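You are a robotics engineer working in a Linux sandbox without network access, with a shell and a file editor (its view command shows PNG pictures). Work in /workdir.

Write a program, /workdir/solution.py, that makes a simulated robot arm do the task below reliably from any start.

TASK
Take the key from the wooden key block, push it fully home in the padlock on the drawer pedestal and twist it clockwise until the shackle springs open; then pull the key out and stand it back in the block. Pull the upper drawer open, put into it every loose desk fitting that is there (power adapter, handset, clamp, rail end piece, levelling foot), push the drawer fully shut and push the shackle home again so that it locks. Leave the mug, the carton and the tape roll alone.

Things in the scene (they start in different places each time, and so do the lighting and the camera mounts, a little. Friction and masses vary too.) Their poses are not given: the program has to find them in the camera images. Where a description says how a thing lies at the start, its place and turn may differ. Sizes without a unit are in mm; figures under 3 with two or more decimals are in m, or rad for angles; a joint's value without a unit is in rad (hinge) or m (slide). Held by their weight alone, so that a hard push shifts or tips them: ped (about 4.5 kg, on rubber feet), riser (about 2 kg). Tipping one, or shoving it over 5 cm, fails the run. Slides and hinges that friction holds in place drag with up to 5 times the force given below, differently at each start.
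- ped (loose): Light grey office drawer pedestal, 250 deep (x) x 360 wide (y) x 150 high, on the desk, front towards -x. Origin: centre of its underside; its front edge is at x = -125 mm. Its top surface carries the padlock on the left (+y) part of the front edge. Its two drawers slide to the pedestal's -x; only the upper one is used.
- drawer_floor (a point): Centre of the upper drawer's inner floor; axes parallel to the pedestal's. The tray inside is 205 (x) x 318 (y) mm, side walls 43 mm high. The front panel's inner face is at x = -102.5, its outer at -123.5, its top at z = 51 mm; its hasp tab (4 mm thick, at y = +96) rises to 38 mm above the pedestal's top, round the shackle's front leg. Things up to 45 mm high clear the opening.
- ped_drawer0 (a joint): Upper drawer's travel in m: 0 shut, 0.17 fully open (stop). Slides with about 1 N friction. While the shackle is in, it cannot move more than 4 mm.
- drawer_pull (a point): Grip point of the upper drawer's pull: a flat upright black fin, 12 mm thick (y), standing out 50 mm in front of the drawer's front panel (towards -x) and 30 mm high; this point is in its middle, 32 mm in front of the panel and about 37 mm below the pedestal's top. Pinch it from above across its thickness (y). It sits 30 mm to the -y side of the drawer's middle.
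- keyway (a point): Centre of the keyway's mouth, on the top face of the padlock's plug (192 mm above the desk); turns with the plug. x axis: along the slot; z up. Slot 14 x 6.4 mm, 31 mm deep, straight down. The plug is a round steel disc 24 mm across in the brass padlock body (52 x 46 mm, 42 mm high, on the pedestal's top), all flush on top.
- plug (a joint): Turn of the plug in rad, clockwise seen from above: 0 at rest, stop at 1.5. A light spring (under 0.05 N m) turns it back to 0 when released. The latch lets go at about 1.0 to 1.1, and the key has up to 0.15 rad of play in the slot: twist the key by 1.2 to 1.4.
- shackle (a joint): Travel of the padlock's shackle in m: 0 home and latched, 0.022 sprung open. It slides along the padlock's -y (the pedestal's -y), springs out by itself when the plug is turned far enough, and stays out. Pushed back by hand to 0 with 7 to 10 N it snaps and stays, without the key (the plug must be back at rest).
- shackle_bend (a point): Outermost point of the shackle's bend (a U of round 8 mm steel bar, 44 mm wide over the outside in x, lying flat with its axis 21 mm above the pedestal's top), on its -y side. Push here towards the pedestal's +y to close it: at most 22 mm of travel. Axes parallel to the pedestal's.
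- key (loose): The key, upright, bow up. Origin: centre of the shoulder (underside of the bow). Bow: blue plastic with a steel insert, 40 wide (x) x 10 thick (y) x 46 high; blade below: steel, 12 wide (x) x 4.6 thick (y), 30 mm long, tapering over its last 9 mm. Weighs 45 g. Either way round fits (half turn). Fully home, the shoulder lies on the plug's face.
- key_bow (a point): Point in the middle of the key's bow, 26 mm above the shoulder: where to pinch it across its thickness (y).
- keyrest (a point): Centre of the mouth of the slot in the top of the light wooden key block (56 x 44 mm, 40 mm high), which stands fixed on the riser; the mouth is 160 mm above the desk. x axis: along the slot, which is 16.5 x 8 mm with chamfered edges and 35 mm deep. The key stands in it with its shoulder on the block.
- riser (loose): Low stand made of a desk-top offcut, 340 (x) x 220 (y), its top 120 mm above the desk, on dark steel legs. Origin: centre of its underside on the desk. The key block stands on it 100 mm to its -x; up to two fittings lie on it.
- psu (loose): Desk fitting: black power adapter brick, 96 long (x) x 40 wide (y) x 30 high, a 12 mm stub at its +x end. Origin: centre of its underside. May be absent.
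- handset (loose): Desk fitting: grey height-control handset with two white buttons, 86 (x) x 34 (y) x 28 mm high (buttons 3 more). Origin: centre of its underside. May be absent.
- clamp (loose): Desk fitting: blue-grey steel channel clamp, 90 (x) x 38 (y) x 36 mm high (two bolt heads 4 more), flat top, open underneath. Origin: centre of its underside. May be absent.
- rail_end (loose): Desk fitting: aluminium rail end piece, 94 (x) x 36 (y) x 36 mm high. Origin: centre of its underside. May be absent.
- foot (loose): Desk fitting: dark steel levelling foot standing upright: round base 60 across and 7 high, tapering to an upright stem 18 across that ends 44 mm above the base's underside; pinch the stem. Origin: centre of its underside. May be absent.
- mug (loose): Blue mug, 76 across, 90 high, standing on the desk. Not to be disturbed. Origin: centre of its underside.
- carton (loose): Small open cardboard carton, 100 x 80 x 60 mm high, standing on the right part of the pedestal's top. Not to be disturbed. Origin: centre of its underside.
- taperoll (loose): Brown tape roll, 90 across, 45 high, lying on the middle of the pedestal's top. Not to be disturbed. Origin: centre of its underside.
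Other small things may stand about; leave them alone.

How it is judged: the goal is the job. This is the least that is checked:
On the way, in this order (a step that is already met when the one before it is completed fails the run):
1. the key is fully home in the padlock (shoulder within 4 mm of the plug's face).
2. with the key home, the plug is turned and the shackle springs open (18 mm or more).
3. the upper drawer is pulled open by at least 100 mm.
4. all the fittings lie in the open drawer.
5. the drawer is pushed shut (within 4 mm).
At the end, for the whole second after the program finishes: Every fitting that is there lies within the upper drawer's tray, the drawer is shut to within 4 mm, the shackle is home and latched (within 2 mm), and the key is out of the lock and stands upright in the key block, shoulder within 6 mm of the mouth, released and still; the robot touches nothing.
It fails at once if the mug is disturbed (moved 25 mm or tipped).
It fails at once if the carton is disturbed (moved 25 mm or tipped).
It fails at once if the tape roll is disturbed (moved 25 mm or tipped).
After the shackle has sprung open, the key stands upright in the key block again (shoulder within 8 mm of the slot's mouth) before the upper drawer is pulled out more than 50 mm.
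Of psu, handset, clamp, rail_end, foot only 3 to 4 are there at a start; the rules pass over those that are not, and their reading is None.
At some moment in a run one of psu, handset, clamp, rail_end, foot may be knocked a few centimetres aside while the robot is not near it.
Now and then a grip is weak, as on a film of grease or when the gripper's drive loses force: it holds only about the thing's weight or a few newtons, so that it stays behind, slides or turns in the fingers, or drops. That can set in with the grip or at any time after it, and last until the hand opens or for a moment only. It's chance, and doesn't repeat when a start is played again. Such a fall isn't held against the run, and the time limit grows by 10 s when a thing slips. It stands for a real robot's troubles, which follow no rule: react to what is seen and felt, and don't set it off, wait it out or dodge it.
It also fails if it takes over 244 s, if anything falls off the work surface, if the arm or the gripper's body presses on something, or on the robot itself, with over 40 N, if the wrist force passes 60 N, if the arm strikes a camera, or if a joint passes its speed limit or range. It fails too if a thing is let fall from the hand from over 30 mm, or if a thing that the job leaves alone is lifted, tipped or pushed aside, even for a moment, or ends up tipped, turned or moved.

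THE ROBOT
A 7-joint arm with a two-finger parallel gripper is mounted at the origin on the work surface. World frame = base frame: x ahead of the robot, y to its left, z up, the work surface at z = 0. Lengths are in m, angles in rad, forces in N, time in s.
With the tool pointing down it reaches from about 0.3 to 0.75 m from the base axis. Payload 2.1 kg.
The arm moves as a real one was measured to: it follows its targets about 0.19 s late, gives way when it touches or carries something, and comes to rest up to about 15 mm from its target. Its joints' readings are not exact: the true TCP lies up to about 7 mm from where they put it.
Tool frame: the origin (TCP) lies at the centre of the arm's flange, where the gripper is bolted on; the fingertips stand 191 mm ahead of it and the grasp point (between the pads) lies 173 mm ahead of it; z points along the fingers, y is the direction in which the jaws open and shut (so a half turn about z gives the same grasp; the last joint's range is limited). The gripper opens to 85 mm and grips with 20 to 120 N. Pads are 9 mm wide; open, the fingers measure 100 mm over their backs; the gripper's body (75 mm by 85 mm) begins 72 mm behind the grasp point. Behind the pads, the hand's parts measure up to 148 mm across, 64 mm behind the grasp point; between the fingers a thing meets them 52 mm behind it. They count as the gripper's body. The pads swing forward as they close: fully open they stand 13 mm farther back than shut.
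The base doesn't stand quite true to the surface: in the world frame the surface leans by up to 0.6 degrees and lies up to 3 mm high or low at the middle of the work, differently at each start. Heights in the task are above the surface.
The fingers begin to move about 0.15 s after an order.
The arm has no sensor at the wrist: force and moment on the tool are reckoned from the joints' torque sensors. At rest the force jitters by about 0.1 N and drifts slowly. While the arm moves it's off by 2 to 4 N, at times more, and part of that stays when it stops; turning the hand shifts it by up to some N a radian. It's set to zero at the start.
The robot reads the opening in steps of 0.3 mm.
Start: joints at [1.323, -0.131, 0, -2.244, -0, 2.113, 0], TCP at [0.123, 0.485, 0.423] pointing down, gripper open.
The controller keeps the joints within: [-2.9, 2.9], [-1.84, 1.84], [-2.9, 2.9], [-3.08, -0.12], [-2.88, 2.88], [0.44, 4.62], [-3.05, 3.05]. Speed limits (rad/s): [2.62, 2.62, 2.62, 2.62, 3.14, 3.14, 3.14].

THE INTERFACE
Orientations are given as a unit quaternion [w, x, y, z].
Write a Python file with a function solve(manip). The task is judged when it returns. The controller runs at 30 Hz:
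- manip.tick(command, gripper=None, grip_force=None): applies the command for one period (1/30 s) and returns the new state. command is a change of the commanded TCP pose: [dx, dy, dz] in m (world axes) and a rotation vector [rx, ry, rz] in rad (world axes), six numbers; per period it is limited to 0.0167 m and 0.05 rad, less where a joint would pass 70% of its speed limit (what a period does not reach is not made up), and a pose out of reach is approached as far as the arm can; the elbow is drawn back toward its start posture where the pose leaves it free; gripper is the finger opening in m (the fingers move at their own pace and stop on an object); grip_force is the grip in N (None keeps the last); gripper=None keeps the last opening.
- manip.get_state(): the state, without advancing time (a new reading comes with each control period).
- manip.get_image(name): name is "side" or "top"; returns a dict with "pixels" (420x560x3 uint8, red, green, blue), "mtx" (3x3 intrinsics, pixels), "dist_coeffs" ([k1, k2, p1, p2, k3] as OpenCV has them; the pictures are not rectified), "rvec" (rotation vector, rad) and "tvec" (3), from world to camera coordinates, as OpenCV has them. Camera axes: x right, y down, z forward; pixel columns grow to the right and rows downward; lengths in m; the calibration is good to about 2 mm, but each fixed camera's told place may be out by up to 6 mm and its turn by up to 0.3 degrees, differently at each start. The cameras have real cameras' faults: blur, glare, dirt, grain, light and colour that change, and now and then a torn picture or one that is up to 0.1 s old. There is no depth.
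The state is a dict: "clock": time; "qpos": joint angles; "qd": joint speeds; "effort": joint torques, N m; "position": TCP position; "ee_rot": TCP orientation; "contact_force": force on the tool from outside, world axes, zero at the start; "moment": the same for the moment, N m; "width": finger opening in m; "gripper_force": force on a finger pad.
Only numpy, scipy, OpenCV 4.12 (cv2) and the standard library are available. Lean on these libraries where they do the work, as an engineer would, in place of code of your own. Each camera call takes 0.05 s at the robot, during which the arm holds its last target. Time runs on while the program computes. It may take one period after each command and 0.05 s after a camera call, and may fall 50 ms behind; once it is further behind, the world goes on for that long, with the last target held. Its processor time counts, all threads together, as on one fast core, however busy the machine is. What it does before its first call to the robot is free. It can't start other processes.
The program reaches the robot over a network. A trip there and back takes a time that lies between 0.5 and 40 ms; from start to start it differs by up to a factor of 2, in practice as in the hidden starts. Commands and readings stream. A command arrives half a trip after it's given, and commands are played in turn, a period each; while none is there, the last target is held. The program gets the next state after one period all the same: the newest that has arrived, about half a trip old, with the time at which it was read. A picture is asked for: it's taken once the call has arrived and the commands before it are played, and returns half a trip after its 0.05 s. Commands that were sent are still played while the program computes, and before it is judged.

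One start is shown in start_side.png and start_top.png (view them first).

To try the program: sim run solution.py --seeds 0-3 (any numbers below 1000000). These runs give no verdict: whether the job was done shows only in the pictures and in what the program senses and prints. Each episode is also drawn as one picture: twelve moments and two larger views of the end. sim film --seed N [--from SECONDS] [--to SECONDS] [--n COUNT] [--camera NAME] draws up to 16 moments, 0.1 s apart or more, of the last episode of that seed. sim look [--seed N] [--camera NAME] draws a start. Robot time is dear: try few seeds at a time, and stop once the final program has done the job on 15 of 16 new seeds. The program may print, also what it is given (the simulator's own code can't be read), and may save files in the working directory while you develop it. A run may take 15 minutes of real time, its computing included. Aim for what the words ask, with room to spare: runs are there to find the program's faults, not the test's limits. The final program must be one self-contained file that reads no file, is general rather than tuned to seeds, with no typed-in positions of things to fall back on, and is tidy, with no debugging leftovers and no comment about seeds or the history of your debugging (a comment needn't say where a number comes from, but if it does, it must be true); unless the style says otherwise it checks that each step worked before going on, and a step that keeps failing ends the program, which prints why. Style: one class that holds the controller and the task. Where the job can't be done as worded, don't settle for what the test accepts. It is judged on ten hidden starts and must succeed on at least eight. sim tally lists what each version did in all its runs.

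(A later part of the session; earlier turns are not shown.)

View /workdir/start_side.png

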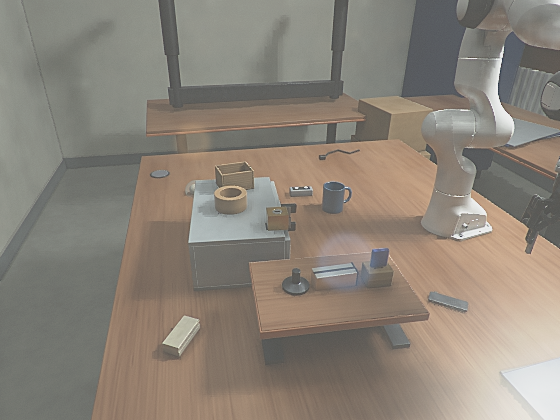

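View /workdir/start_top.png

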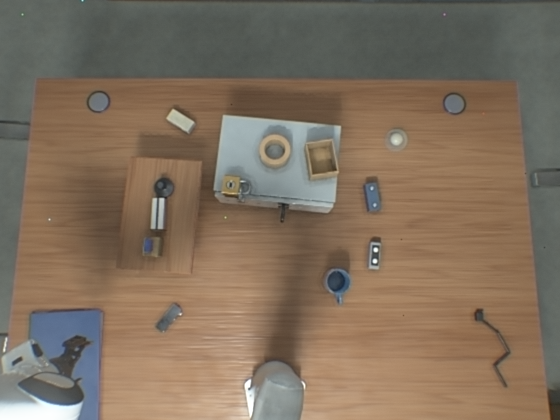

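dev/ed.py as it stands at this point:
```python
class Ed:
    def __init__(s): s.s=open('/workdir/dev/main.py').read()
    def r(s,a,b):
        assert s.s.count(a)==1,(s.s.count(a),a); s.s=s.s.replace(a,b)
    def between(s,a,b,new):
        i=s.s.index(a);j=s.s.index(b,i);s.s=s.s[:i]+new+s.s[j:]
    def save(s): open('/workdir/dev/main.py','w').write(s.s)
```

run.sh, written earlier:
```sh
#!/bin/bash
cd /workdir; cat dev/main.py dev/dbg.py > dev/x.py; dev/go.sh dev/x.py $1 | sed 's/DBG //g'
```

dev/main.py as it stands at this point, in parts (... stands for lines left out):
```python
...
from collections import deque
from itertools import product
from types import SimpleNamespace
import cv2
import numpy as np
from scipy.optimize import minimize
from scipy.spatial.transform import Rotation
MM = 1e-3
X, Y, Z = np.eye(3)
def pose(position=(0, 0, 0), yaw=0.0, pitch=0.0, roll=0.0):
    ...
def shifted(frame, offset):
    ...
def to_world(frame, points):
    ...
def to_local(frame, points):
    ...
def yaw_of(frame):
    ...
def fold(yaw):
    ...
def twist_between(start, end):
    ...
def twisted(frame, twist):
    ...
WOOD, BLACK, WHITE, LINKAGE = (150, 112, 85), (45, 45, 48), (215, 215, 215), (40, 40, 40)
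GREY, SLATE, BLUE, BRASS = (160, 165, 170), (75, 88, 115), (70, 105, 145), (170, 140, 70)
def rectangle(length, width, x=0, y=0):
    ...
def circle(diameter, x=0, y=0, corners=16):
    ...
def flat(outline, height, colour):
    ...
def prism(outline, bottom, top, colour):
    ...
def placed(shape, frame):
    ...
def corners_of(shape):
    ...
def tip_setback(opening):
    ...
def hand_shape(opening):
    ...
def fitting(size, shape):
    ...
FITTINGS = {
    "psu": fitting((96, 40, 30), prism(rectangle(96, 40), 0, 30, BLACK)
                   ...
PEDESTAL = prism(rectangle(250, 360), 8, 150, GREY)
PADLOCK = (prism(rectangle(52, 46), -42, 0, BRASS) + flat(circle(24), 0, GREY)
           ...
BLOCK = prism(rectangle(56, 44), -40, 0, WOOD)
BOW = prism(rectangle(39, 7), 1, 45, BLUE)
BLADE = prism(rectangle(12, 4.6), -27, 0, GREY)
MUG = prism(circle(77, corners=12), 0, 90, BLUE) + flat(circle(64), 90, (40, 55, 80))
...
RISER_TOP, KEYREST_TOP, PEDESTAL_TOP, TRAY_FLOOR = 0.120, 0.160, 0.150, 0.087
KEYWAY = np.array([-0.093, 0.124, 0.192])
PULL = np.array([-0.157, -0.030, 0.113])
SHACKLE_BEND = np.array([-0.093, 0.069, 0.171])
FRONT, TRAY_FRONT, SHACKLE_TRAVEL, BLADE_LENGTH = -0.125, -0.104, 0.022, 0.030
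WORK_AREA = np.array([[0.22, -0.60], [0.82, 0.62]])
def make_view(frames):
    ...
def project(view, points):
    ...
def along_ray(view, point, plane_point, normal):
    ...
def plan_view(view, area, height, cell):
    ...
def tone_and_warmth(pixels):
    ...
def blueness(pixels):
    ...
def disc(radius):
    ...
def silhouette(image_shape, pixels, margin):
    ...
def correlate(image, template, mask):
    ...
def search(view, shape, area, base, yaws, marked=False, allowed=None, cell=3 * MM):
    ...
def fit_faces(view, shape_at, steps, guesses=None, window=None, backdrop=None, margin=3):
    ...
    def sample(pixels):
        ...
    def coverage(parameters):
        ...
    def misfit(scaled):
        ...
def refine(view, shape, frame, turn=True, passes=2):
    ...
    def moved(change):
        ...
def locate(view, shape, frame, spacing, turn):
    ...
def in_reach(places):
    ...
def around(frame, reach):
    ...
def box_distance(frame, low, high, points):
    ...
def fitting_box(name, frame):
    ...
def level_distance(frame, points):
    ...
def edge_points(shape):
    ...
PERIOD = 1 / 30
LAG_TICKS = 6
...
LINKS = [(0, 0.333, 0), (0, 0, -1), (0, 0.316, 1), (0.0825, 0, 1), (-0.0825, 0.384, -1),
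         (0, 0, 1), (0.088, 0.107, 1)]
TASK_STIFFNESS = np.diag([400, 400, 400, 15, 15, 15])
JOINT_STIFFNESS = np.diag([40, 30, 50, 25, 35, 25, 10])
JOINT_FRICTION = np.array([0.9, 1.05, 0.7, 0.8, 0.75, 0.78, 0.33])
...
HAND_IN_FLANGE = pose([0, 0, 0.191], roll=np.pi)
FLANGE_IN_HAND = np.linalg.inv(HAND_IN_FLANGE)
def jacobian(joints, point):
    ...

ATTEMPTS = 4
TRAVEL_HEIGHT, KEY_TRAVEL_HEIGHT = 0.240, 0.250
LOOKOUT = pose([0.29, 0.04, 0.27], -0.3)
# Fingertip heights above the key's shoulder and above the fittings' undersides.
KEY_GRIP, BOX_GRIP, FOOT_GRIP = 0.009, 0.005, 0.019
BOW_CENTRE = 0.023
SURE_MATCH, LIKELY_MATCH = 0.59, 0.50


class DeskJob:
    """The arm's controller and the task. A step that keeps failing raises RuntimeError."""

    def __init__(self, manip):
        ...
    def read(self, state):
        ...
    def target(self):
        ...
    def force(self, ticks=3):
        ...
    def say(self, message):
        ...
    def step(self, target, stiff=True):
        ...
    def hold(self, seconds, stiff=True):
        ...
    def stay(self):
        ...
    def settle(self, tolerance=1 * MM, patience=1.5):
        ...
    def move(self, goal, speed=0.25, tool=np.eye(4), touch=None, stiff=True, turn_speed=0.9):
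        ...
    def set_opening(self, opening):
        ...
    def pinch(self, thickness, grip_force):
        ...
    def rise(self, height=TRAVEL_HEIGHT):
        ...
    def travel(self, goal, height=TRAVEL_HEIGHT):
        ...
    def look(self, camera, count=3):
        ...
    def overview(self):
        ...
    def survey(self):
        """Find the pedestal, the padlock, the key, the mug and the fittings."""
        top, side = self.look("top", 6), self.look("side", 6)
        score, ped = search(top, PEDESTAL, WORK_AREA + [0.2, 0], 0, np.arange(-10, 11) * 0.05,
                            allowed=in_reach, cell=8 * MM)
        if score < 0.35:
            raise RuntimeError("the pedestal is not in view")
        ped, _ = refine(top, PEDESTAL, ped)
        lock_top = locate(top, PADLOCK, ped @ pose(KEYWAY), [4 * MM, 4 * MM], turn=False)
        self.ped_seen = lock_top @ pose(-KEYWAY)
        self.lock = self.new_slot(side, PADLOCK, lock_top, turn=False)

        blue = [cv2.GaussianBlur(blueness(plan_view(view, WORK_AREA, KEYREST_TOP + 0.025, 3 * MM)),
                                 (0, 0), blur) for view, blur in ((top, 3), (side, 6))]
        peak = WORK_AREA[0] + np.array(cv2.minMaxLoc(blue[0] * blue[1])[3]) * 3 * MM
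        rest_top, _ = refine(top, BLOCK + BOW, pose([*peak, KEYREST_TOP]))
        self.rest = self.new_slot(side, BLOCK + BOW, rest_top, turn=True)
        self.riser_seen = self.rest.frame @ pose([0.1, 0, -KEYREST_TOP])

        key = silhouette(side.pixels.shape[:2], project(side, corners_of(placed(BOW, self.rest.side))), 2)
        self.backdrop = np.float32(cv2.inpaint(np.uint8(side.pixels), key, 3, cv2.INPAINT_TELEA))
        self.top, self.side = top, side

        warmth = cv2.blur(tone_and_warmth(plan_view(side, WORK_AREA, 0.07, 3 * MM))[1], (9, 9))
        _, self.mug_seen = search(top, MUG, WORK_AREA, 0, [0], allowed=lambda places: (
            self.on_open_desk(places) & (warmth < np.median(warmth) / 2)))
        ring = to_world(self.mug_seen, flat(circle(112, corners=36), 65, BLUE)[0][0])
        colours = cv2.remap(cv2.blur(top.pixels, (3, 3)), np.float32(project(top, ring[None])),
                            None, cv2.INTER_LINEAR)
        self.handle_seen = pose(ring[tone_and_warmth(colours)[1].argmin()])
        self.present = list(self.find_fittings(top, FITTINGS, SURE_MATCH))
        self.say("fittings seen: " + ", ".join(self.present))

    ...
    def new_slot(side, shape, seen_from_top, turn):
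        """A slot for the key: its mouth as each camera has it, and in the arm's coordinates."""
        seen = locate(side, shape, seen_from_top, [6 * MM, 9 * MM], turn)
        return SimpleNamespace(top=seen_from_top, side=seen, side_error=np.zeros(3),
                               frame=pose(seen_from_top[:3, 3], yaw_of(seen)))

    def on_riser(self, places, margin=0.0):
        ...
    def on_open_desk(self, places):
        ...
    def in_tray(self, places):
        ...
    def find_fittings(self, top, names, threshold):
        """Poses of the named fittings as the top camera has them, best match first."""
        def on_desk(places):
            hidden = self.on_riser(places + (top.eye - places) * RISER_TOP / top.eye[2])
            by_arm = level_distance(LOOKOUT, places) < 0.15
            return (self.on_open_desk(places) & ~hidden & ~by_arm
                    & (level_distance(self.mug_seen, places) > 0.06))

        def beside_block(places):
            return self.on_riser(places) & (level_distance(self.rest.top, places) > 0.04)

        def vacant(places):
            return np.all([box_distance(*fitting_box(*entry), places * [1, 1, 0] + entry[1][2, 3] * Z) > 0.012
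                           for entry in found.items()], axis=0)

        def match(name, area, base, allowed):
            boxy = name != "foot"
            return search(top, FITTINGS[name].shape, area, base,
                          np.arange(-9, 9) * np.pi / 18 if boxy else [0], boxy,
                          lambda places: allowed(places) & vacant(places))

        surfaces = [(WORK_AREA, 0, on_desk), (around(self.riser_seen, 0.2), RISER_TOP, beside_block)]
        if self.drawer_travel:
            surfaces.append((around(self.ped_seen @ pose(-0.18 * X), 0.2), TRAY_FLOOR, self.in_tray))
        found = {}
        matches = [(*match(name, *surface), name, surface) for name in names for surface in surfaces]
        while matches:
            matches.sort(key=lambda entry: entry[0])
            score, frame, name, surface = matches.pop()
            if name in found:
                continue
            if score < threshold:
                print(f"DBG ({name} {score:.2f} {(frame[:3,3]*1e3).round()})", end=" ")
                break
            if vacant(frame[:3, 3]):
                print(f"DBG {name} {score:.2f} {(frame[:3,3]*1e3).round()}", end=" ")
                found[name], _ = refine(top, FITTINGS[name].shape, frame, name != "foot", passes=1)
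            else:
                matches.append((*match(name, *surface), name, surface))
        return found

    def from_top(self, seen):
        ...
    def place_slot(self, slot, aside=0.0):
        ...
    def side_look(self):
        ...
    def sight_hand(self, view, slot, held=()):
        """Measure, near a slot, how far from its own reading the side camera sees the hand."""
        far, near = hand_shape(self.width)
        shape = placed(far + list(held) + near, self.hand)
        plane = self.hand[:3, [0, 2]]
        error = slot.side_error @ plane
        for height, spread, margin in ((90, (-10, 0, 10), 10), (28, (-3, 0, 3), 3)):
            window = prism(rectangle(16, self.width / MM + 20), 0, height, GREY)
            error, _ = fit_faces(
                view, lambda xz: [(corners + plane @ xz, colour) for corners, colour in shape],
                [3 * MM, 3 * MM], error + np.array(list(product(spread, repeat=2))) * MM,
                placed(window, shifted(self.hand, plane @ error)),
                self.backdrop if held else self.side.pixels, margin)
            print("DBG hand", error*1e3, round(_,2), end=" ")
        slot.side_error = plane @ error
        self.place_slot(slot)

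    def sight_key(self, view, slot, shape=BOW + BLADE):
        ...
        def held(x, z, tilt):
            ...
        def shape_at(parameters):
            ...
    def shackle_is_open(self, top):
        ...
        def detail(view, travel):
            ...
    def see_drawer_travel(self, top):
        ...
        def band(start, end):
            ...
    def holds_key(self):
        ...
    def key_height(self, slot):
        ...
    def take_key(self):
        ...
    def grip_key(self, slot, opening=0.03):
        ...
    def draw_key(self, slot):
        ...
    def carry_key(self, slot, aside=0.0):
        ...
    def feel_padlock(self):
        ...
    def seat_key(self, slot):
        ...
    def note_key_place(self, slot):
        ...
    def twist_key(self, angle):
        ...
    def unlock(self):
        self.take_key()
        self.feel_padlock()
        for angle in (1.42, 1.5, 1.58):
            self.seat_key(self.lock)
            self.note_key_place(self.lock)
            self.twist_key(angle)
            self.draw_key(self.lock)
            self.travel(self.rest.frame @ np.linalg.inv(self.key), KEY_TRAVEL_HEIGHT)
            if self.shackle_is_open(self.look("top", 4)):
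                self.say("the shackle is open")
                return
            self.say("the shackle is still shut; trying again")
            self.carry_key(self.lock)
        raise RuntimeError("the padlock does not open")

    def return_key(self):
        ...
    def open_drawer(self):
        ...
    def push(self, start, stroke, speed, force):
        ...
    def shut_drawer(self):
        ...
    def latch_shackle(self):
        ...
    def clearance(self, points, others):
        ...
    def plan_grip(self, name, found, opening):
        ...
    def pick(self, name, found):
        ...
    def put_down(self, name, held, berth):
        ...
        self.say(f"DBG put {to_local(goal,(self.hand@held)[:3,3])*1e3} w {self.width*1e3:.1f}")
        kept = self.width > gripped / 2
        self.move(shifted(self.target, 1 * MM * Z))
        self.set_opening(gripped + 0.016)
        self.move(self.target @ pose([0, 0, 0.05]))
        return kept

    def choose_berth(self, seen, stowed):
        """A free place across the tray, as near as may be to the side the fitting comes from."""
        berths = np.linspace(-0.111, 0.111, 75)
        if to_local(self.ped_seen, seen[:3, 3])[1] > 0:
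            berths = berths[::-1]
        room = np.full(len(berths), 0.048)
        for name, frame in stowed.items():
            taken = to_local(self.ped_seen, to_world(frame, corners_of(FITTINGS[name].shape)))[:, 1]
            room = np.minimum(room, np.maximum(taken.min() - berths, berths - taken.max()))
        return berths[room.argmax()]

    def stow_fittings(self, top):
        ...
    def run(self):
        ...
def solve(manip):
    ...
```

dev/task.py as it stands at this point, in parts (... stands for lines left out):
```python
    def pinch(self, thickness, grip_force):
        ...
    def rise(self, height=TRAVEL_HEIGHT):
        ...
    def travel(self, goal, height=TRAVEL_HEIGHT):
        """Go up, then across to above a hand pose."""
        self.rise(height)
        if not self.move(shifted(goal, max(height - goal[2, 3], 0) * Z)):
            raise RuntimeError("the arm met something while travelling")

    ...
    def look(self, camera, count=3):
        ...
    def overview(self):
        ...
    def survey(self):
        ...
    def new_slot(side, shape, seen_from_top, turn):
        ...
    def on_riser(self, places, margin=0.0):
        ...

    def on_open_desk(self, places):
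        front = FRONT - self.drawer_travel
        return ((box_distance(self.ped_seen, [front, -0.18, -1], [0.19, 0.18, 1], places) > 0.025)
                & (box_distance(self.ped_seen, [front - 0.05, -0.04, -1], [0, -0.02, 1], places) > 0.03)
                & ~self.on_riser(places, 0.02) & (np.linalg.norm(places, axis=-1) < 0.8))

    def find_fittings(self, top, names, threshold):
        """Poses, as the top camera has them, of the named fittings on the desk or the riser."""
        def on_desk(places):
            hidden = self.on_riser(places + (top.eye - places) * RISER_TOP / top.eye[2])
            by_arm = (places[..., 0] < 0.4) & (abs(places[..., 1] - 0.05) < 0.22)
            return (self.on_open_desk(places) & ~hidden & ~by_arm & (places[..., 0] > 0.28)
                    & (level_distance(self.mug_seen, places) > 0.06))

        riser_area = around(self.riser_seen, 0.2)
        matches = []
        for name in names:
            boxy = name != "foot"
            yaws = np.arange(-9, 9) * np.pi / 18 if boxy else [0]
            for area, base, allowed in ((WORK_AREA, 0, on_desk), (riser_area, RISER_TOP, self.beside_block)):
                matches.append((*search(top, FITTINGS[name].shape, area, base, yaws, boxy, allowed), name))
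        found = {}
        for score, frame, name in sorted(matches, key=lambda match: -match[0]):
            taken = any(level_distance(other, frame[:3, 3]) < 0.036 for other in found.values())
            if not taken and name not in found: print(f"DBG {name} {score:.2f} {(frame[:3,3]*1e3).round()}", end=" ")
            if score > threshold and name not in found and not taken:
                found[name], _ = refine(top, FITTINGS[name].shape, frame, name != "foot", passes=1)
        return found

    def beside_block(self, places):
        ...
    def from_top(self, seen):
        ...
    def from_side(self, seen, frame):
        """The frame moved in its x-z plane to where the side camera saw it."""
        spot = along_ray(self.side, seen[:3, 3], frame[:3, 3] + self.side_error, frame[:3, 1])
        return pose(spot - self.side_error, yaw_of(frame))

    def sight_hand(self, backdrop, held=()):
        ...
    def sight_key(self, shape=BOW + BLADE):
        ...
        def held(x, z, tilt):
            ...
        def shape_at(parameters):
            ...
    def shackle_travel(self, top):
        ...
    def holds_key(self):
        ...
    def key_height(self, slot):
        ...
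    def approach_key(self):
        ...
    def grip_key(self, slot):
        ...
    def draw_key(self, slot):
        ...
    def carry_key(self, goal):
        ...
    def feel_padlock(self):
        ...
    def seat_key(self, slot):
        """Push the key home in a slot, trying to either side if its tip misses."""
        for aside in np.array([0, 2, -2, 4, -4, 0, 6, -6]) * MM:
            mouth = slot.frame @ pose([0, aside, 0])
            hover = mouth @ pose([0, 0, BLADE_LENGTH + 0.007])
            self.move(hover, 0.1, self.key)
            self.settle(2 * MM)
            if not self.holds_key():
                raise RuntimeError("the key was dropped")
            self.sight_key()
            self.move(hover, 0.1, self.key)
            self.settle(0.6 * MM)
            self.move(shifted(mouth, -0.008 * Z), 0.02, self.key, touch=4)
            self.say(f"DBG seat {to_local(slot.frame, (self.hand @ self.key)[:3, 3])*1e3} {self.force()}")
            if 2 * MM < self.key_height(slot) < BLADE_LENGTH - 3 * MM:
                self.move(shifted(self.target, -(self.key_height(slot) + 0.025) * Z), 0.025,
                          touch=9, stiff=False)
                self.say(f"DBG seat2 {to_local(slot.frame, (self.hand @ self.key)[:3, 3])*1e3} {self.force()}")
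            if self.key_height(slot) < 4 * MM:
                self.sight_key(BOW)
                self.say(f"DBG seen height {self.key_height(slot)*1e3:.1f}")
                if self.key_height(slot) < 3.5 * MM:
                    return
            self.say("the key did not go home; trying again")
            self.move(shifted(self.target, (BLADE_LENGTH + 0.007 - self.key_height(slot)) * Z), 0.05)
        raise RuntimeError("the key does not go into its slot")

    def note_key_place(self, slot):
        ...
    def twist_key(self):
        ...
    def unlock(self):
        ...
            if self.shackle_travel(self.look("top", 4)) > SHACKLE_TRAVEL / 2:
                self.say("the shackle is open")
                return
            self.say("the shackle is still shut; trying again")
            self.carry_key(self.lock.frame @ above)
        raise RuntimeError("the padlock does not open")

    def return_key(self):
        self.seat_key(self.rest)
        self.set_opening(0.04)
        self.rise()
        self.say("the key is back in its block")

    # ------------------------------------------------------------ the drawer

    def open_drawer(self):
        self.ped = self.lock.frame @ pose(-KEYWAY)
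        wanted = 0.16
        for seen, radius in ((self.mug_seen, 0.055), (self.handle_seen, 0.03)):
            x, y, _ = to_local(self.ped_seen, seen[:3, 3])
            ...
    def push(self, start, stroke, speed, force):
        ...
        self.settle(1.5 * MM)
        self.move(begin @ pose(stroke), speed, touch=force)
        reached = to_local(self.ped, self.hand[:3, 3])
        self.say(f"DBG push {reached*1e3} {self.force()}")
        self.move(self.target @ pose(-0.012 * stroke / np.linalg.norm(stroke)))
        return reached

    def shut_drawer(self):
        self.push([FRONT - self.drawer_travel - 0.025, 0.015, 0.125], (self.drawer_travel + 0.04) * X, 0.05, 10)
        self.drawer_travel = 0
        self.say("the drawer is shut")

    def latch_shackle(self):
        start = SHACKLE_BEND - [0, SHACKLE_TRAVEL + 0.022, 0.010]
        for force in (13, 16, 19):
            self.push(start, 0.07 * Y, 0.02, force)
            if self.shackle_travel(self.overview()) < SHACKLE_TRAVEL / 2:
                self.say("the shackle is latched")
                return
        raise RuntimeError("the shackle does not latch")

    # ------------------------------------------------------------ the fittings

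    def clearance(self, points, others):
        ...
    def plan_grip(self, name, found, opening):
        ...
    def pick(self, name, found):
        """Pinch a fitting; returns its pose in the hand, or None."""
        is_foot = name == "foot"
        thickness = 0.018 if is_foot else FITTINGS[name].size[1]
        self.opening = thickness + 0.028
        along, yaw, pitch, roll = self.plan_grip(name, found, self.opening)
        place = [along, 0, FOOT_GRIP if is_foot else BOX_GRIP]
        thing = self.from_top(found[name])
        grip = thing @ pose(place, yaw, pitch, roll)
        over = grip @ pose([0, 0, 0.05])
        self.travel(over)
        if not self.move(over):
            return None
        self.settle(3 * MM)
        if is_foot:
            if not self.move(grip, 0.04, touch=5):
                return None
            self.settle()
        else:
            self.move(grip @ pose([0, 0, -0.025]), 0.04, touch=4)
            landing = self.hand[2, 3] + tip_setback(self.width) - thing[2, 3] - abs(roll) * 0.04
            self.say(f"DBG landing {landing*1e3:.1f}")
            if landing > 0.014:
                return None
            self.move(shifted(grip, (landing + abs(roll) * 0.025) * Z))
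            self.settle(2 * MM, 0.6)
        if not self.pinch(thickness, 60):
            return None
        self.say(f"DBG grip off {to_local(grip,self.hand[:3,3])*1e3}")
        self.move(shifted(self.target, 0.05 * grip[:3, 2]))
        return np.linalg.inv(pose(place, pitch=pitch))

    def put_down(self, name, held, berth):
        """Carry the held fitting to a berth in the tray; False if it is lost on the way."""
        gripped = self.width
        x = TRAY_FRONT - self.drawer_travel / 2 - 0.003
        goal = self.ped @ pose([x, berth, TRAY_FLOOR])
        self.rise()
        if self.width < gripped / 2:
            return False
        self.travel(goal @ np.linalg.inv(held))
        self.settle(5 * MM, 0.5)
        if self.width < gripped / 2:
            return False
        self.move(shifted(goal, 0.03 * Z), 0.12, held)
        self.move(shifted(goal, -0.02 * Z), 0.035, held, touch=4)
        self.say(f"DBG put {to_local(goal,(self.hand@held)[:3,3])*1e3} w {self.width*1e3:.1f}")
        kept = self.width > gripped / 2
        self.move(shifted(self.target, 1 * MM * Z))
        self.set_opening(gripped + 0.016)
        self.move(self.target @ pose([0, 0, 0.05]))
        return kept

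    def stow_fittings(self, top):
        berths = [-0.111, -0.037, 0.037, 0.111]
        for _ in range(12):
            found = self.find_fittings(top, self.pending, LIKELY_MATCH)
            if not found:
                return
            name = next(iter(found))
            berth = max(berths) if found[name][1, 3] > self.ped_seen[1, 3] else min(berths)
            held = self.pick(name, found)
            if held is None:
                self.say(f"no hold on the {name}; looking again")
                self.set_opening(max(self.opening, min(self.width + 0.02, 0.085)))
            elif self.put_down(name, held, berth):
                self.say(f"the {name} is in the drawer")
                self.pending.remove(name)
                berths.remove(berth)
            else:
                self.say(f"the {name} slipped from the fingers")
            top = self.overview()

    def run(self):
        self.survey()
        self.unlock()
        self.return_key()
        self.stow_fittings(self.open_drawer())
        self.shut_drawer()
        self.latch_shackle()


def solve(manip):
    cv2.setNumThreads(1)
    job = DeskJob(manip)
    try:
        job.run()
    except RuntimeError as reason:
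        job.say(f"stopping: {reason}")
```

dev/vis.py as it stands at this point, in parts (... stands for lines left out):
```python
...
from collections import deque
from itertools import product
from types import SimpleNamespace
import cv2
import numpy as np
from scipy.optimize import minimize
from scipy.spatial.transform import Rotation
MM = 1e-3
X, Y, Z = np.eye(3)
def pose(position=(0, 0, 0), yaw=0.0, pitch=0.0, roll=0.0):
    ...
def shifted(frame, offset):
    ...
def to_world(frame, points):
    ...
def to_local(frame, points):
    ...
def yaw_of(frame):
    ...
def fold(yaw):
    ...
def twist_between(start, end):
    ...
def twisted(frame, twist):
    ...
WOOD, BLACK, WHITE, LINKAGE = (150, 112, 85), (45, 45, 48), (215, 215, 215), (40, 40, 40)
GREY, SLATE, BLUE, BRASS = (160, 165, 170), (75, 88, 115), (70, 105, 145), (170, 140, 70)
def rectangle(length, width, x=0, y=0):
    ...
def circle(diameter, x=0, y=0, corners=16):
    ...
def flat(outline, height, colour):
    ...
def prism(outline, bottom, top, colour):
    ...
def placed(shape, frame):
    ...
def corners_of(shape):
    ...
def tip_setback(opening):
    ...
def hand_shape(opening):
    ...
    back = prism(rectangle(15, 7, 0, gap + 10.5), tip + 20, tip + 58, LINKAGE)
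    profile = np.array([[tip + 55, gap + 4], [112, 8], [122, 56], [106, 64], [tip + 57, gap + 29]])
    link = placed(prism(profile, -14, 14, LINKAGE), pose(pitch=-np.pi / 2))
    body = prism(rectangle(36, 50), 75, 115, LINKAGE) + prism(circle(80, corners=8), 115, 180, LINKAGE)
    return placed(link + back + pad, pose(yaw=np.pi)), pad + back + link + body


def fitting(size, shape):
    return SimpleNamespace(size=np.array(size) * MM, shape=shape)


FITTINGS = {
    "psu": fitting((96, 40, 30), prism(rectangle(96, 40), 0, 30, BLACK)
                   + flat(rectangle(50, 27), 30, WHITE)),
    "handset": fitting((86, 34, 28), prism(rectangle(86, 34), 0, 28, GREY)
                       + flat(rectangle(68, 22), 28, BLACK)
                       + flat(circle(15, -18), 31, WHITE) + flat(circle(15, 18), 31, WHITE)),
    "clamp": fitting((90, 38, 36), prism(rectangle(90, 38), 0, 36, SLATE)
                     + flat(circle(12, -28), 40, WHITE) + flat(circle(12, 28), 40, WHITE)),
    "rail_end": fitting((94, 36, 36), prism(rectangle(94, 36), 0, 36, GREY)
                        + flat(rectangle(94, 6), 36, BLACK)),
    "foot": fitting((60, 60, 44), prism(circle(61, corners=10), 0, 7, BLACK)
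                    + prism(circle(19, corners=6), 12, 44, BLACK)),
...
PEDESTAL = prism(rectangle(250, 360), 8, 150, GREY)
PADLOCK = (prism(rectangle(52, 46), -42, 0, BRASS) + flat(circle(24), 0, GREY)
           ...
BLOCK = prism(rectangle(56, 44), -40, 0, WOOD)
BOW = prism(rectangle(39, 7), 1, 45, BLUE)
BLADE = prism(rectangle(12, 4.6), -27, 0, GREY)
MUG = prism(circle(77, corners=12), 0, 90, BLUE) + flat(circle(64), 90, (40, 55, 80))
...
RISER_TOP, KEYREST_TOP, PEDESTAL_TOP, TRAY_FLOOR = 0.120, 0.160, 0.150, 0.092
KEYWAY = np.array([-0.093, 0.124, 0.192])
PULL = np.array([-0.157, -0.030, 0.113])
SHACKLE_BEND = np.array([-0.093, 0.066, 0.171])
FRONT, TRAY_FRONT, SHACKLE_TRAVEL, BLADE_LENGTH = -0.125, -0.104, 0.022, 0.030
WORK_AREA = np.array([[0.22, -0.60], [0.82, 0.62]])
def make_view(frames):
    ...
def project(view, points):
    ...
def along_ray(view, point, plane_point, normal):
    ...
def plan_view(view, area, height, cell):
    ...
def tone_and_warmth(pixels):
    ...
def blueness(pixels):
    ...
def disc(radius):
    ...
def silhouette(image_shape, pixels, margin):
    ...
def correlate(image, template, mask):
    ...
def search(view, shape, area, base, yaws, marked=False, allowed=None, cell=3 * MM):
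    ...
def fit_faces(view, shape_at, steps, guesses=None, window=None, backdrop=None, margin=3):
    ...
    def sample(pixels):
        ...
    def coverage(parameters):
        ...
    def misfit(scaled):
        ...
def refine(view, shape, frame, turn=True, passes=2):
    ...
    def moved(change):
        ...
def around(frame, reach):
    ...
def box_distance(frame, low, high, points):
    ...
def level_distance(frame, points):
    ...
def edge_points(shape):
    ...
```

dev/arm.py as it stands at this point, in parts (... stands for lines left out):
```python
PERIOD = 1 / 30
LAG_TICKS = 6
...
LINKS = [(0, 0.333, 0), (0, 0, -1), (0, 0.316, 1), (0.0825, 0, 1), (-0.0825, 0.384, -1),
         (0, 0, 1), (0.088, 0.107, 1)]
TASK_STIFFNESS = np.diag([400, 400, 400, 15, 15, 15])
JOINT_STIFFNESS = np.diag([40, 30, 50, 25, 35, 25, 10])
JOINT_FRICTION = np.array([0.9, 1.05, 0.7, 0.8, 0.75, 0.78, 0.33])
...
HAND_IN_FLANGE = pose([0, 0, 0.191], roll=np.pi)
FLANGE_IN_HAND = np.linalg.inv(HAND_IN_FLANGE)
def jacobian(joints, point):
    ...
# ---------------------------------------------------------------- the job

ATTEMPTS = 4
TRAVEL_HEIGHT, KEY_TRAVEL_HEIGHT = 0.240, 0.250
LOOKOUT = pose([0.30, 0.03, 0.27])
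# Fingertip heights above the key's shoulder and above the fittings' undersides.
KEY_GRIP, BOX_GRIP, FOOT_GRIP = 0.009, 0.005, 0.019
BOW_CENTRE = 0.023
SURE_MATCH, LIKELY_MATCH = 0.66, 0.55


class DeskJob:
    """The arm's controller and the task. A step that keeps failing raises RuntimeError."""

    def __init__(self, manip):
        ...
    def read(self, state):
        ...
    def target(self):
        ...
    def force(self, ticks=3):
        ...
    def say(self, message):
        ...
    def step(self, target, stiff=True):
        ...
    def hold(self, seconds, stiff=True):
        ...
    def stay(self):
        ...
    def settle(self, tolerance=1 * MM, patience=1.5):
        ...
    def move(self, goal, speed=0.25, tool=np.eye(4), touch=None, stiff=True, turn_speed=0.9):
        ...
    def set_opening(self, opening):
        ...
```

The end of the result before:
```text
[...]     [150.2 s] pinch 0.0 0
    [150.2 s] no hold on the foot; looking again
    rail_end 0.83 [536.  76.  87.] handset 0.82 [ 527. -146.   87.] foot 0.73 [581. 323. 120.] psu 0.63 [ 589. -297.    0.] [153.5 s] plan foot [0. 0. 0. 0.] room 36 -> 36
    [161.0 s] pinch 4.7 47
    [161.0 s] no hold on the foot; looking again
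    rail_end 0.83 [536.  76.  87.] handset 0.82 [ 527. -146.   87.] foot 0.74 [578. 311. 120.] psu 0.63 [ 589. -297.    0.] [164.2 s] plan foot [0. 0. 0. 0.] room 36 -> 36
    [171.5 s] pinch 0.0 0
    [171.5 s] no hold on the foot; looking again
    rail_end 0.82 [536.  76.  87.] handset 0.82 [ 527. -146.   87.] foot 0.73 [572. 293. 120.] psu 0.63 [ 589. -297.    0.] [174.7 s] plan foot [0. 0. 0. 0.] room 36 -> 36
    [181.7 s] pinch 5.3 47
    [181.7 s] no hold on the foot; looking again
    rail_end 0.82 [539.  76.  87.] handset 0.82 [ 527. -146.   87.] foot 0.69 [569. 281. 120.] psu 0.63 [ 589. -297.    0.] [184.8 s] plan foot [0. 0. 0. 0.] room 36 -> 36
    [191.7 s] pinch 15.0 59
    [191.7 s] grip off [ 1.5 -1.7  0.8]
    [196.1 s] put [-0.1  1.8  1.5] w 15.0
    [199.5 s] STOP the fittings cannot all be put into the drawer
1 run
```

```bash
cd /workdir/dev; python3 - <<'E'
from ed import *; e=Ed()
e.r("(1.42, 1.5, 1.58)","(1.5, 1.55, 1.6)")
e.r('''def find_fittings(self, top, names, threshold):
        """Poses of the named fittings as the top camera has them, best match first."""''','''def find_fittings(self, top, expected):
        """Poses of fittings as the top camera has them, best match first.

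        `expected` gives for each name the pose near which to look first, or None for a fitting
        that may be absent and so needs a better match.
        """''')
e.between("        matches = [(*match(name","        while matches:",'''        matches = []
        for name, guess in expected.items():
            nearby = [(around(guess, 0.16), base, allowed) for _, base, allowed in surfaces
                      if guess is not None and abs(guess[2, 3] - base) < 0.01]
            for options in (nearby, surfaces):
                entries = [(*match(name, *surface), name, surface) for surface in options]
                if any(entry[0] > GOOD_MATCH for entry in entries):
                    break
            matches += entries
''')
e.between("            if name in found:","            if vacant(frame",'''            if name in found or score < (SURE_MATCH if expected[name] is None else LIKELY_MATCH):
                if name not in found and score>.48: print(f"DBG ({name} {score:.2f} {(frame[:3,3]*1e3).round()})", end=" ")
                continue
''')
e.r("                matches.append((*match(name, *surface), name, surface))\n",'''                options = [surface] if expected[name] is None else surfaces
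                matches += [(*match(name, *option), name, option) for option in options]
''')
e.r("SURE_MATCH, LIKELY_MATCH = 0.59, 0.50","GOOD_MATCH, SURE_MATCH, LIKELY_MATCH = 0.62, 0.59, 0.48")
e.r("self.present = list(self.find_fittings(top, FITTINGS, SURE_MATCH))","self.fittings = self.find_fittings(top, dict.fromkeys(FITTINGS))")
e.r('join(self.present)','join(self.fittings)')
e.between("    def stow_fittings","    def run(",'''    def stow_fittings(self, top):
        """Pick and place until the top camera sees every fitting in the tray."""
        tries = dict.fromkeys(FITTINGS, 0)
        blank_looks = 0
        while True:
            nearly_done = all(self.is_stowed(seen) for seen in self.fittings.values())
            found = self.find_fittings(
                top, {**dict.fromkeys(FITTINGS if nearly_done else ()), **self.fittings})
            self.fittings.update(found)
            stowed = {name: seen for name, seen in found.items() if self.is_stowed(seen)}
            missing = [name for name in self.fittings if name not in found]
            loose = [name for name in found if name not in stowed and tries[name] < ATTEMPTS]
            if len(stowed) == len(self.fittings):
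                self.say("all the fittings lie in the drawer")
                return
            if loose:
                name = min(loose, key=tries.get)
                held = self.pick(name, found, tries[name])
                tries[name] += 1
                berth = self.choose_berth(found[name], stowed)
                if held is None:
                    self.say(f"no hold on the {name}; looking again")
                    self.set_opening(FITTINGS[name].thickness + JAW_ROOM)
                    self.move(self.target @ pose(0.05 * Z))
                elif self.put_down(held, berth):
                    self.fittings[name] = self.ped_seen @ berth
                else:
                    self.say(f"the {name} slipped from the fingers")
            elif missing and blank_looks < 2:
                blank_looks += 1
            else:
                raise RuntimeError("not in the drawer: " + ", ".join(set(self.fittings) - set(stowed)))
            top = self.overview()

''')
e.r("    def choose_berth",'''    def is_stowed(self, seen):
        return abs(seen[2, 3] - TRAY_FLOOR) < 0.01

    def choose_berth''')
e.r("        return berths[room.argmax()]","        return pose([TRAY_FRONT - self.drawer_travel / 2 - 0.003, berths[room.argmax()], TRAY_FLOOR])")
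e.r("def put_down(self, name, held, berth)","def put_down(self, held, berth)")
e.r('''        x = TRAY_FRONT - self.drawer_travel / 2 - 0.003
        goal = self.ped @ pose([x, berth, TRAY_FLOOR])''',"        goal = self.ped @ berth")
e.r('''def fitting(size, shape):
    return SimpleNamespace(size=np.array(size) * MM, shape=shape)''','''def fitting(size, shape, thickness=None):
    return SimpleNamespace(size=np.array(size) * MM, shape=shape,
                           thickness=(thickness or size[1]) * MM)''')
e.r("12, 44, BLACK)),","12, 44, BLACK), thickness=18),")
e.between("    def pick(","        self.travel(over)",'''    def aim_at_foot(self, seen, frame):
        """Sight the foot and then the hand above it from the side; returns the foot's pose.

        The stem is only twice as wide as a pad, which is too fine for the top camera.
        """
        self.side = self.look("side")
        foot = self.landmark(self.side, FITTINGS["foot"].shape, seen, turn=False)
        foot.frame, foot.side_error = frame, self.rest.side_error
        self.travel(frame)
        self.move(shifted(frame, 0.075 * Z))
        self.settle(2 * MM)
        self.sight_hand(self.side_look(), foot)
        self.say(f"DBG foot aim {to_local(frame, foot.frame[:3,3])*1e3}")
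        return frame @ pose(np.clip(to_local(frame, foot.frame[:3, 3])[0], -0.012, 0.012) * X)

    def pick(self, name, found, attempt):
        """Pinch a fitting and lift it; returns its pose in the hand, or None."""
        is_foot = name == "foot"
        thickness = FITTINGS[name].thickness
        self.opening = thickness + JAW_ROOM
        if is_foot:
            sight = self.rest.view.eye - found[name][:3, 3]
            found[name] = pose(found[name][:3, 3], np.arctan2(-sight[0], sight[1]))
        along, yaw, pitch, roll = self.plan_grip(name, found, self.opening)
        place = [along, 0, FOOT_GRIP if is_foot else BOX_GRIP]
        thing = self.from_top(found[name])
        if is_foot:
            if self.on_riser(found[name][:3, 3]):
                thing = self.aim_at_foot(found[name], thing)
            thing = thing @ pose((0, 0, 4, -4)[attempt] * MM * X)
        grip = thing @ pose(place, yaw, pitch, roll)
        over = grip @ pose([0, 0, 0.05])
''')
e.r("        self.side = self.look(\"side\")\n        foot = self.landmark(self.side,","        foot = self.landmark(self.look(\"side\"),")
e.s=e.s.replace("new_slot","landmark")
e.r("side=seen, side_error","side=seen, view=side, side_error")
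e.r("along_ray(self.side,","along_ray(slot.view,");e.r("else self.side.pixels","else slot.view.pixels");e.r("self.top, self.side = top, side","self.top = top")
e.r('''        """Go up, then across to above a hand pose."""
''','''        """Go up, then across to above a hand pose, unless already there."""
        if level_distance(goal, self.target[:3, 3]) < 0.02:
            return
''')
e.r("BOW_CENTRE = 0.023","BOW_CENTRE = 0.023\nJAW_ROOM = 0.028")
e.between("    def return_key","    # ------------------------------------------------------------ the drawer",'''    def key_stands_in_block(self):
        """Whether the side camera sees the bow upright and at its first height on the block."""
        view = self.side_look()
        (_, height, tilt), _ = fit_faces(
            view, lambda xzt: placed(BOW, self.rest.side @ pose([xzt[0], 0, xzt[1]], pitch=xzt[2])),
            [3 * MM, 3 * MM, 0.08], [(0, z * MM, 0) for z in range(0, 31, 5)],
            placed(prism(rectangle(44, 10), 0, 70, BLUE), self.rest.side), self.backdrop)
        bow = silhouette(view.pixels.shape[:2], project(view, corners_of(placed(BOW, self.rest.side))), 0)
        now, first = (cv2.mean(blueness(each.pixels), bow)[0] for each in (view, self.rest.view))
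        self.say(f"DBG stands {height*1e3:.1f} {tilt:.2f} {now/first:.2f}")
        return now > first / 3 and abs(height) < 5 * MM and abs(tilt) < 0.2

    def return_key(self):
        self.carry_key(self.rest)
        for _ in range(ATTEMPTS):
            self.seat_key(self.rest)
            self.note_key_place(self.rest)
            self.set_opening(0.04)
            self.rise(KEY_TRAVEL_HEIGHT)
            if self.key_stands_in_block():
                self.say("the key is back in its block")
                return
            self.say("the key does not stand well; taking it again")
            self.grip_key(self.rest, 0.05)
            self.draw_key(self.rest)
        raise RuntimeError("the key does not stand in its block")

''')
e.between("    def shut_drawer","    def latch_shackle",'''    def shut_drawer(self):
        for force in (10, 13, 16):
            start = [FRONT - self.drawer_travel - 0.025, 0.015, 0.125]
            reached = self.push(start, (self.drawer_travel + 0.055) * X, 0.05, force)
            self.drawer_travel = max(FRONT - PAD_WIDTH / 2 - reached[0], 0)
            if self.drawer_travel < 3 * MM:
                self.say("the drawer is shut")
                return
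        raise RuntimeError("the drawer does not shut")

''')
e.r("JAW_ROOM = 0.028","JAW_ROOM, PAD_WIDTH = 0.028, 0.009")
e.save()
E
./run.sh 0-3 | grep -v -e "grip off" -e "pinch" -e "seen height"
```

```text
seed 0: ran (136.46 s, 8.73 s of it while the program computed)
  peaks: {'wrist_N': 20.36, 'joint_speed': 0.44}
    rail_end 0.86 [475. 353. 120.] psu 0.81 [ 535. -330.    0.] handset 0.81 [ 433. -327.    0.] (clamp 0.59 [475. 344. 120.]) (clamp 0.58 [ 439. -321.    0.]) (foot 0.48 [ 418. -333.    0.]) [  0.8 s] fittings seen: rail_end, psu, handset
    [ 10.2 s] slot aside -0.3 vs top [-1.8 -0.3  8.8]
    [ 13.7 s] key [-2.1 -0.9  0.4] 0.11 w 10.0
    [ 13.7 s] the key slipped in the fingers; gripping it again
    [ 17.0 s] key [ 1.3 15.4 -0. ] 0.18 w 7.8
    hand [-2.1 -4.7] 0.13 hand [-2.4 -5.9] 0.04 [ 20.9 s] key [ 0.5 14.9  0.5] 0.08 w 7.8
    [ 24.6 s] feel True True 1.0
    [ 26.0 s] key [-0.  14.   0.3] 0.07 w 7.8
    [ 30.1 s] seat [2.4 1.  0.8] [ 2.8 -4.4  3. ]
    [ 30.5 s] key [-1.  13.5  0.5] 0.06 w 7.8
    [ 30.5 s] slot aside 1.1 vs top [-2.5  1.9  7.3]
    [ 35.7 s] key [-1.  12.9  0.3] 0.08 w 7.8
    shackle -0.08 0.83 [ 38.4 s] the shackle is open
    hand [0.6 3.4] 0.09 hand [ 2.2 -1.3] 0.11 [ 39.7 s] key [ 0.4 13.2  0.2] 0.18 w 7.8
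    [ 41.2 s] key [ 1.  14.1 -0.3] 0.23 w 7.8
    [ 45.0 s] seat [0.6 0.4 0.7] [ 2.8 -5.1  3.2]
    [ 45.4 s] key [ 0.7 12.2 -0.3] 0.13 w 7.8
    [ 45.4 s] slot aside 0.9 vs top [-2.4  0.6  8.3]
    [ 47.2 s] stands 0.1 0.02 1.01
    [ 47.2 s] the key is back in its block
    drawer 0.21 148 felt 154 [ 58.0 s] the drawer is open by 148 mm
    rail_end 0.87 [478. 351. 120.] psu 0.81 [ 494. -324.    0.] handset 0.76 [ 399. -321.    0.] [ 58.0 s] plan rail_end [0. 0. 0. 0.] room 26 -> 26
    [ 62.6 s] landing 0.9
    [ 69.6 s] put [-2.3  1.2 -0.8] w 33.9
    psu 0.81 [ 492. -323.    0.] handset 0.75 [ 399. -322.    0.] rail_end 0.70 [527.  98.  87.] [ 73.0 s] plan psu [0. 0. 0. 0.] room 44 -> 44
    [ 78.5 s] landing -2.9
    [ 82.5 s] the psu slipped from the fingers
    psu 0.81 [ 492. -314.    0.] handset 0.75 [ 399. -322.    0.] rail_end 0.71 [525.  98.  87.] [ 84.7 s] plan handset [0. 0. 0. 0.] room 41 -> 41
    [ 90.0 s] landing -3.4
    [ 97.2 s] put [-2.4 -1.6 -3.6] w 31.7
    psu 0.89 [ 492. -314.    0.] handset 0.85 [ 507. -126.   87.] rail_end 0.71 [525.  98.  87.] [100.7 s] plan psu [0. 0. 0. 0.] room 69 -> 69
    [106.2 s] landing -2.5
    [113.7 s] put [-2.  -1.9 -2.2] w 37.5
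    psu 0.85 [514. -60.  87.] handset 0.83 [ 506. -127.   87.] rail_end 0.70 [525.  98.  87.] (foot 0.49 [ 528. -128.   87.]) [117.1 s] all the fittings lie in the drawer
    [125.5 s] push [-123.7   15.4  127.2] [-6.4 -1.   3.6]
    [125.7 s] the drawer is shut
    [132.4 s] push [-92.4  61.7 161.8] [ -3.8 -22.2   3.4]
    shackle 0.94 0.03 [135.2 s] the shackle is latched
seed 1: ran (124.81 s, 13.73 s of it while the program computed)
  peaks: {'wrist_N': 11.66, 'joint_speed': 0.47}
    rail_end 0.73 [506. 371. 120.] handset 0.71 [ 496. -315.    0.] psu 0.69 [ 586. -297.    0.] foot 0.63 [590. 377. 120.] (clamp 0.54 [500. 365. 120.]) [  0.8 s] fittings seen: rail_end, handset, psu, foot
    [ 10.8 s] slot aside -4.8 vs top [12.6 -3.1  6.1]
    [ 14.2 s] key [-1.3 11.8  0.4] 0.13 w 7.5
    hand [-2.3 -3.1] 0.16 hand [-2.2 -4. ] 0.09 [ 18.1 s] key [-2.3 12.   0.5] 0.10 w 7.5
    [ 22.0 s] feel True True -3.6
    [ 23.3 s] key [-2.3 12.5  0.8] 0.10 w 7.5
    [ 26.8 s] seat [0.1 0.4 0.8] [-4.7 -0.1  4.4]
    [ 27.2 s] key [-3.7 12.5 -1.7] 0.10 w 7.5
    [ 27.2 s] slot aside 0.4 vs top [ 8.3 -6.1  3. ]
    [ 32.4 s] key [-2.9 11.7  1.3] 0.13 w 7.5
    shackle -0.02 0.80 [ 35.1 s] the shackle is open
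    hand [2.5 0.8] 0.16 hand [ 2.4 -0.5] 0.1 [ 36.3 s] key [-2.1 11.4  0.4] 0.11 w 7.5
    [ 37.8 s] key [-2.  11.5  0.7] 0.12 w 7.5
    [ 40.7 s] seat [ 0.5 -0.4 -2.8] [-3.9  0.4  4.2]
    [ 41.1 s] key [-2.3 12.1 -0.5] 0.14 w 7.5
    [ 41.1 s] slot aside -0.3 vs top [11.2 -3.6  6.1]
    [ 42.8 s] stands -2.7 -0.00 1.03
    [ 42.8 s] the key is back in its block
    drawer 0.23 148 felt 152 [ 53.1 s] the drawer is open by 148 mm
    rail_end 0.74 [473. 431. 120.] handset 0.74 [ 497. -314.    0.] foot 0.73 [591. 380. 120.] psu 0.64 [ 588. -298.    0.] [ 53.1 s] plan rail_end [0. 0. 0. 0.] room 23 -> 23
    [ 58.0 s] landing -1.3
    [ 65.0 s] put [ 0.9  2.6 -0.9] w 33.9
    rail_end 0.82 [537.  77.  87.] handset 0.74 [ 497. -317.    0.] foot 0.73 [590. 378. 120.] psu 0.64 [ 589. -295.    0.] [ 68.5 s] plan handset [0. 0. 0. 0.] room 42 -> 42
    [ 74.0 s] landing 0.9
    [ 80.9 s] put [ 0.5 -0.8 -0.8] w 31.7
    handset 0.85 [ 530. -148.   87.] rail_end 0.82 [536.  75.  87.] foot 0.73 [591. 380. 120.] psu 0.63 [ 592. -295.    0.] [ 84.5 s] plan foot [0. 0. 0. 0.] room 36 -> 36
    hand [ 1.  17.5] 0.19 hand [ 1.7 15.4] 0.14 [ 88.4 s] foot aim [-21.8   0.  -27.8]
    [ 96.9 s] put [-1.3  1.8  0.9] w 12.0
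    handset 0.84 [ 528. -149.   87.] foot 0.82 [527.  11.  87.] rail_end 0.82 [536.  75.  87.] psu 0.63 [ 591. -295.    0.] [100.3 s] plan psu [  0.    0.  -11.4   0. ] room 9 -> 14
    [106.0 s] landing 1.7
    [113.4 s] put [ 0.1 -1.6  1.7] w 35.9
    foot 0.83 [528.  10.  87.] rail_end 0.82 [536.  75.  87.] clamp 0.81 [533. -80.  87.] handset 0.80 [ 529. -148.   87.] foot 0.82 [528.  12.  87.] rail_end 0.81 [536.  75.  87.] clamp 0.81 [532. -81.  87.] handset 0.80 [ 528. -146.   87.] foot 0.83 [528.  10.  87.] rail_end 0.82 [536.  75.  87.] clamp 0.81 [532. -81.  87.] handset 0.80 [ 528. -146.   87.] [121.7 s] STOP not in the drawer: psu
seed 2: ran (130.55 s, 9.52 s of it while the program computed)
  peaks: {'wrist_N': 20.19, 'joint_speed': 0.51}
    clamp 0.86 [ 388. -312.    0.] foot 0.86 [600. 345. 120.] handset 0.84 [ 616. -366.    0.] [  0.9 s] fittings seen: clamp, foot, handset
    [ 10.8 s] slot aside 0.3 vs top [-2.6  0.7  2.6]
    [ 11.6 s] key [-0.2 17.   0.3] 0.09 w 8.1
    hand [ 3.8 -4.4] 0.15 hand [ 3.7 -7.5] 0.1 [ 15.6 s] key [-0.8 15.6 -0.8] 0.11 w 8.1
    [ 18.9 s] feel True True 0.8
    [ 20.3 s] key [-0.9 15.7 -1.6] 0.10 w 8.1
    [ 23.9 s] seat [0.6 0.6 0.1] [-1.9 -2.   3.4]
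    [ 24.3 s] key [-1.2 15.2 -0.3] 0.11 w 8.1
    [ 24.3 s] slot aside 0.7 vs top [-0.7  2.1  3. ]
    [ 29.5 s] key [-1.2 17.2 -1.3] 0.12 w 8.1
    shackle -0.05 0.84 [ 32.1 s] the shackle is open
    hand [ 5.4 -5.6] 0.14 hand [ 5.9 -7.7] 0.06 [ 33.5 s] key [-1.2 17.7 -0.7] 0.12 w 8.1
    [ 34.9 s] key [-0.7 17.6 -0.3] 0.14 w 8.1
    [ 38.5 s] seat [-0.3 -0.4  1.7] [-2.7 -2.2  3.8]
    [ 38.9 s] key [-0.7 14.3 -1.2] 0.10 w 8.1
    [ 38.9 s] slot aside -0.3 vs top [-3.5  0.5  3.1]
    [ 40.7 s] stands 0.5 -0.02 0.99
    [ 40.7 s] the key is back in its block
    drawer 0.26 142 felt 148 [ 51.2 s] the drawer is open by 142 mm
    foot 0.87 [574. 378. 120.] clamp 0.87 [ 386. -314.    0.] handset 0.82 [ 616. -364.    0.] [ 51.2 s] plan foot [0. 0. 0. 0.] room 37 -> 37
    hand [ 4.9 -1.6] 0.21 hand [ 4.7 -4.1] 0.08 [ 55.1 s] foot aim [-2.   0.  -2.6]
    [ 63.9 s] put [-0.9  1.3 -3.9] w 15.3
    clamp 0.88 [ 387. -314.    0.] foot 0.85 [537. 123.  87.] handset 0.83 [ 616. -364.    0.] [ 67.3 s] plan clamp [ 0.   0.  11.4  0. ] room 9 -> 15
    [ 72.6 s] landing -2.5
    [ 76.3 s] the clamp slipped from the fingers
    foot 0.86 [536. 120.  87.] clamp 0.85 [ 389. -305.    0.] handset 0.82 [ 616. -364.    0.] [ 78.3 s] plan handset [0. 0. 0. 0.] room 108 -> 108
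    [ 84.2 s] landing -1.3
    [ 91.7 s] put [-1.2 -0.7 -2.4] w 31.7
    handset 0.86 [ 520. -101.   87.] clamp 0.86 [ 388. -304.    0.] foot 0.85 [537. 120.  87.] [ 95.2 s] plan clamp [ 0.   0.  22.8  0. ] room 0 -> 14
    [100.4 s] landing -1.7
    [107.8 s] put [-1.6 -1.5 -0.7] w 36.1
    foot 0.85 [537. 123.  87.] handset 0.84 [ 518. -103.   87.] clamp 0.82 [529. -35.  87.] (psu 0.59 [529. -36.  87.]) [111.3 s] all the fittings lie in the drawer
    [119.4 s] push [-126.7   13.3  127.9] [-12.1   0.3   4.7]
    [119.7 s] the drawer is shut
    [126.4 s] push [-92.4  61.9 161.5] [ -6.7 -18.9   1.8]
    shackle 0.93 -0.01 [129.2 s] the shackle is latched
seed 3: ran (153.45 s, 9.97 s of it while the program computed)
  peaks: {'wrist_N': 18.5, 'joint_speed': 0.48}
    clamp 0.80 [ 466. -348.    0.] foot 0.76 [563. 426. 120.] rail_end 0.75 [479. 423. 120.] psu 0.75 [ 571. -339.    0.] (handset 0.56 [ 469. -348.    0.]) (handset 0.55 [539. 423. 120.]) [  0.9 s] fittings seen: clamp, foot, rail_end, psu
    [  9.7 s] slot aside 4.9 vs top [ 0.6  4.9 -3.8]
    [ 13.1 s] key [-0.6 18.4 -0.4] 0.10 w 8.1
    hand [-4.1  2.5] 0.13 hand [-4.2 -0.4] 0.05 [ 17.5 s] key [-1.2 19.2  0.2] 0.10 w 8.1
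    [ 21.0 s] feel True True 1.0
    [ 22.4 s] key [-1.  19.2  0.5] 0.09 w 8.1
    [ 26.1 s] seat [0.3 0.2 1.4] [-0.4 -1.4  2.5]
    [ 26.6 s] key [-1.9 17.  -1.4] 0.12 w 8.1
    [ 26.6 s] slot aside 0.2 vs top [5.  6.2 2.1]
    [ 31.8 s] key [-1.4 17.3 -1.1] 0.10 w 8.1
    shackle -0.42 0.78 [ 34.8 s] the shackle is open
    hand [0.2 2.7] 0.12 hand [-0.2  0.3] 0.05 [ 36.4 s] key [-0.8 17.3 -0.3] 0.12 w 8.1
    [ 37.8 s] key [-0.5 16.5 -1. ] 0.15 w 8.1
    [ 41.7 s] seat [1.4 1.7 2.8] [-0.4 -1.9  3.6]
    [ 42.6 s] seat2 [2.7 3.5 2.5] [-3.1 -5.6 11.1]
    [ 43.1 s] key [-0.4 17.4 -0.8] 0.09 w 8.1
    [ 43.1 s] the key did not go home; trying again
    [ 44.9 s] key [-0.6 15.3 -2. ] 0.15 w 8.1
    [ 47.8 s] seat [1.1 2.8 1.9] [ 0.5 -3.3  1.5]
    [ 48.2 s] key [-0.6 17.3 -0.8] 0.09 w 8.1
    [ 48.2 s] the key did not go home; trying again
    [ 50.2 s] key [-0.7 17.1 -0.9] 0.14 w 8.1
    [ 53.1 s] seat [1.5 0.2 3.3] [-1.2 -1.8  2.2]
    [ 54.0 s] seat2 [4.  2.8 3.1] [-2.1 -3.7  9.4]
    [ 54.4 s] key [-0.4 17.1 -1. ] 0.10 w 8.1
    [ 54.4 s] slot aside 3.2 vs top [ 2.   8.  -1.1]
    [ 56.2 s] stands 0.4 -0.02 1.08
    [ 56.2 s] the key is back in its block
    drawer 0.25 150 felt 156 [ 67.0 s] the drawer is open by 150 mm
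    foot 0.82 [542. 490. 120.] clamp 0.80 [ 464. -348.    0.] rail_end 0.79 [478. 421. 120.] psu 0.75 [ 572. -340.    0.] [ 67.0 s] plan foot [ 0.  22.8  0.   0. ] room 11 -> 16
    hand [-0.6  5. ] 0.16 hand [-1.6  3.2] 0.04 [ 71.6 s] foot aim [-1.  0.  2.]
    [ 81.2 s] put [-1.   2.4 -3.7] w 15.0
    foot 0.88 [511.  44.  87.] rail_end 0.82 [478. 420. 120.] clamp 0.80 [ 464. -348.    0.] psu 0.76 [ 572. -340.    0.] [ 84.6 s] plan rail_end [0. 0. 0. 0.] room 26 -> 26
    [ 89.5 s] landing 4.1
    [ 96.9 s] put [-1.7  2.1 -1.3] w 33.9
    foot 0.88 [510.  43.  87.] rail_end 0.85 [516. -30.  87.] clamp 0.80 [ 464. -348.    0.] psu 0.75 [ 572. -340.    0.] [100.4 s] plan clamp [0. 0. 0. 0.] room 31 -> 31
    [105.9 s] landing -2.8
    [113.3 s] put [ 0.4 -0.9 -3.1] w 36.1
    foot 0.88 [510.  43.  87.] psu 0.86 [ 569. -340.    0.] rail_end 0.86 [514. -33.  87.] clamp 0.85 [ 519. -180.   87.] [116.9 s] plan psu [0. 0. 0. 0.] room 26 -> 26
    [122.8 s] landing -0.9
    [130.2 s] put [-1.6 -0.8 -2.4] w 37.5
    foot 0.89 [510.  43.  87.] psu 0.87 [ 515. -114.   87.] rail_end 0.86 [514. -33.  87.] clamp 0.82 [ 519. -182.   87.] [133.7 s] all the fittings lie in the drawer
    [142.1 s] push [-124.8   17.   129.3] [-11.8   0.1   4.4]
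    [142.4 s] the drawer is shut
    [149.3 s] push [-93.1  62.2 161.2] [  1.7 -19.9  -2.5]
    shackle 0.98 -0.28 [152.1 s] the shackle is latched
4 run
```

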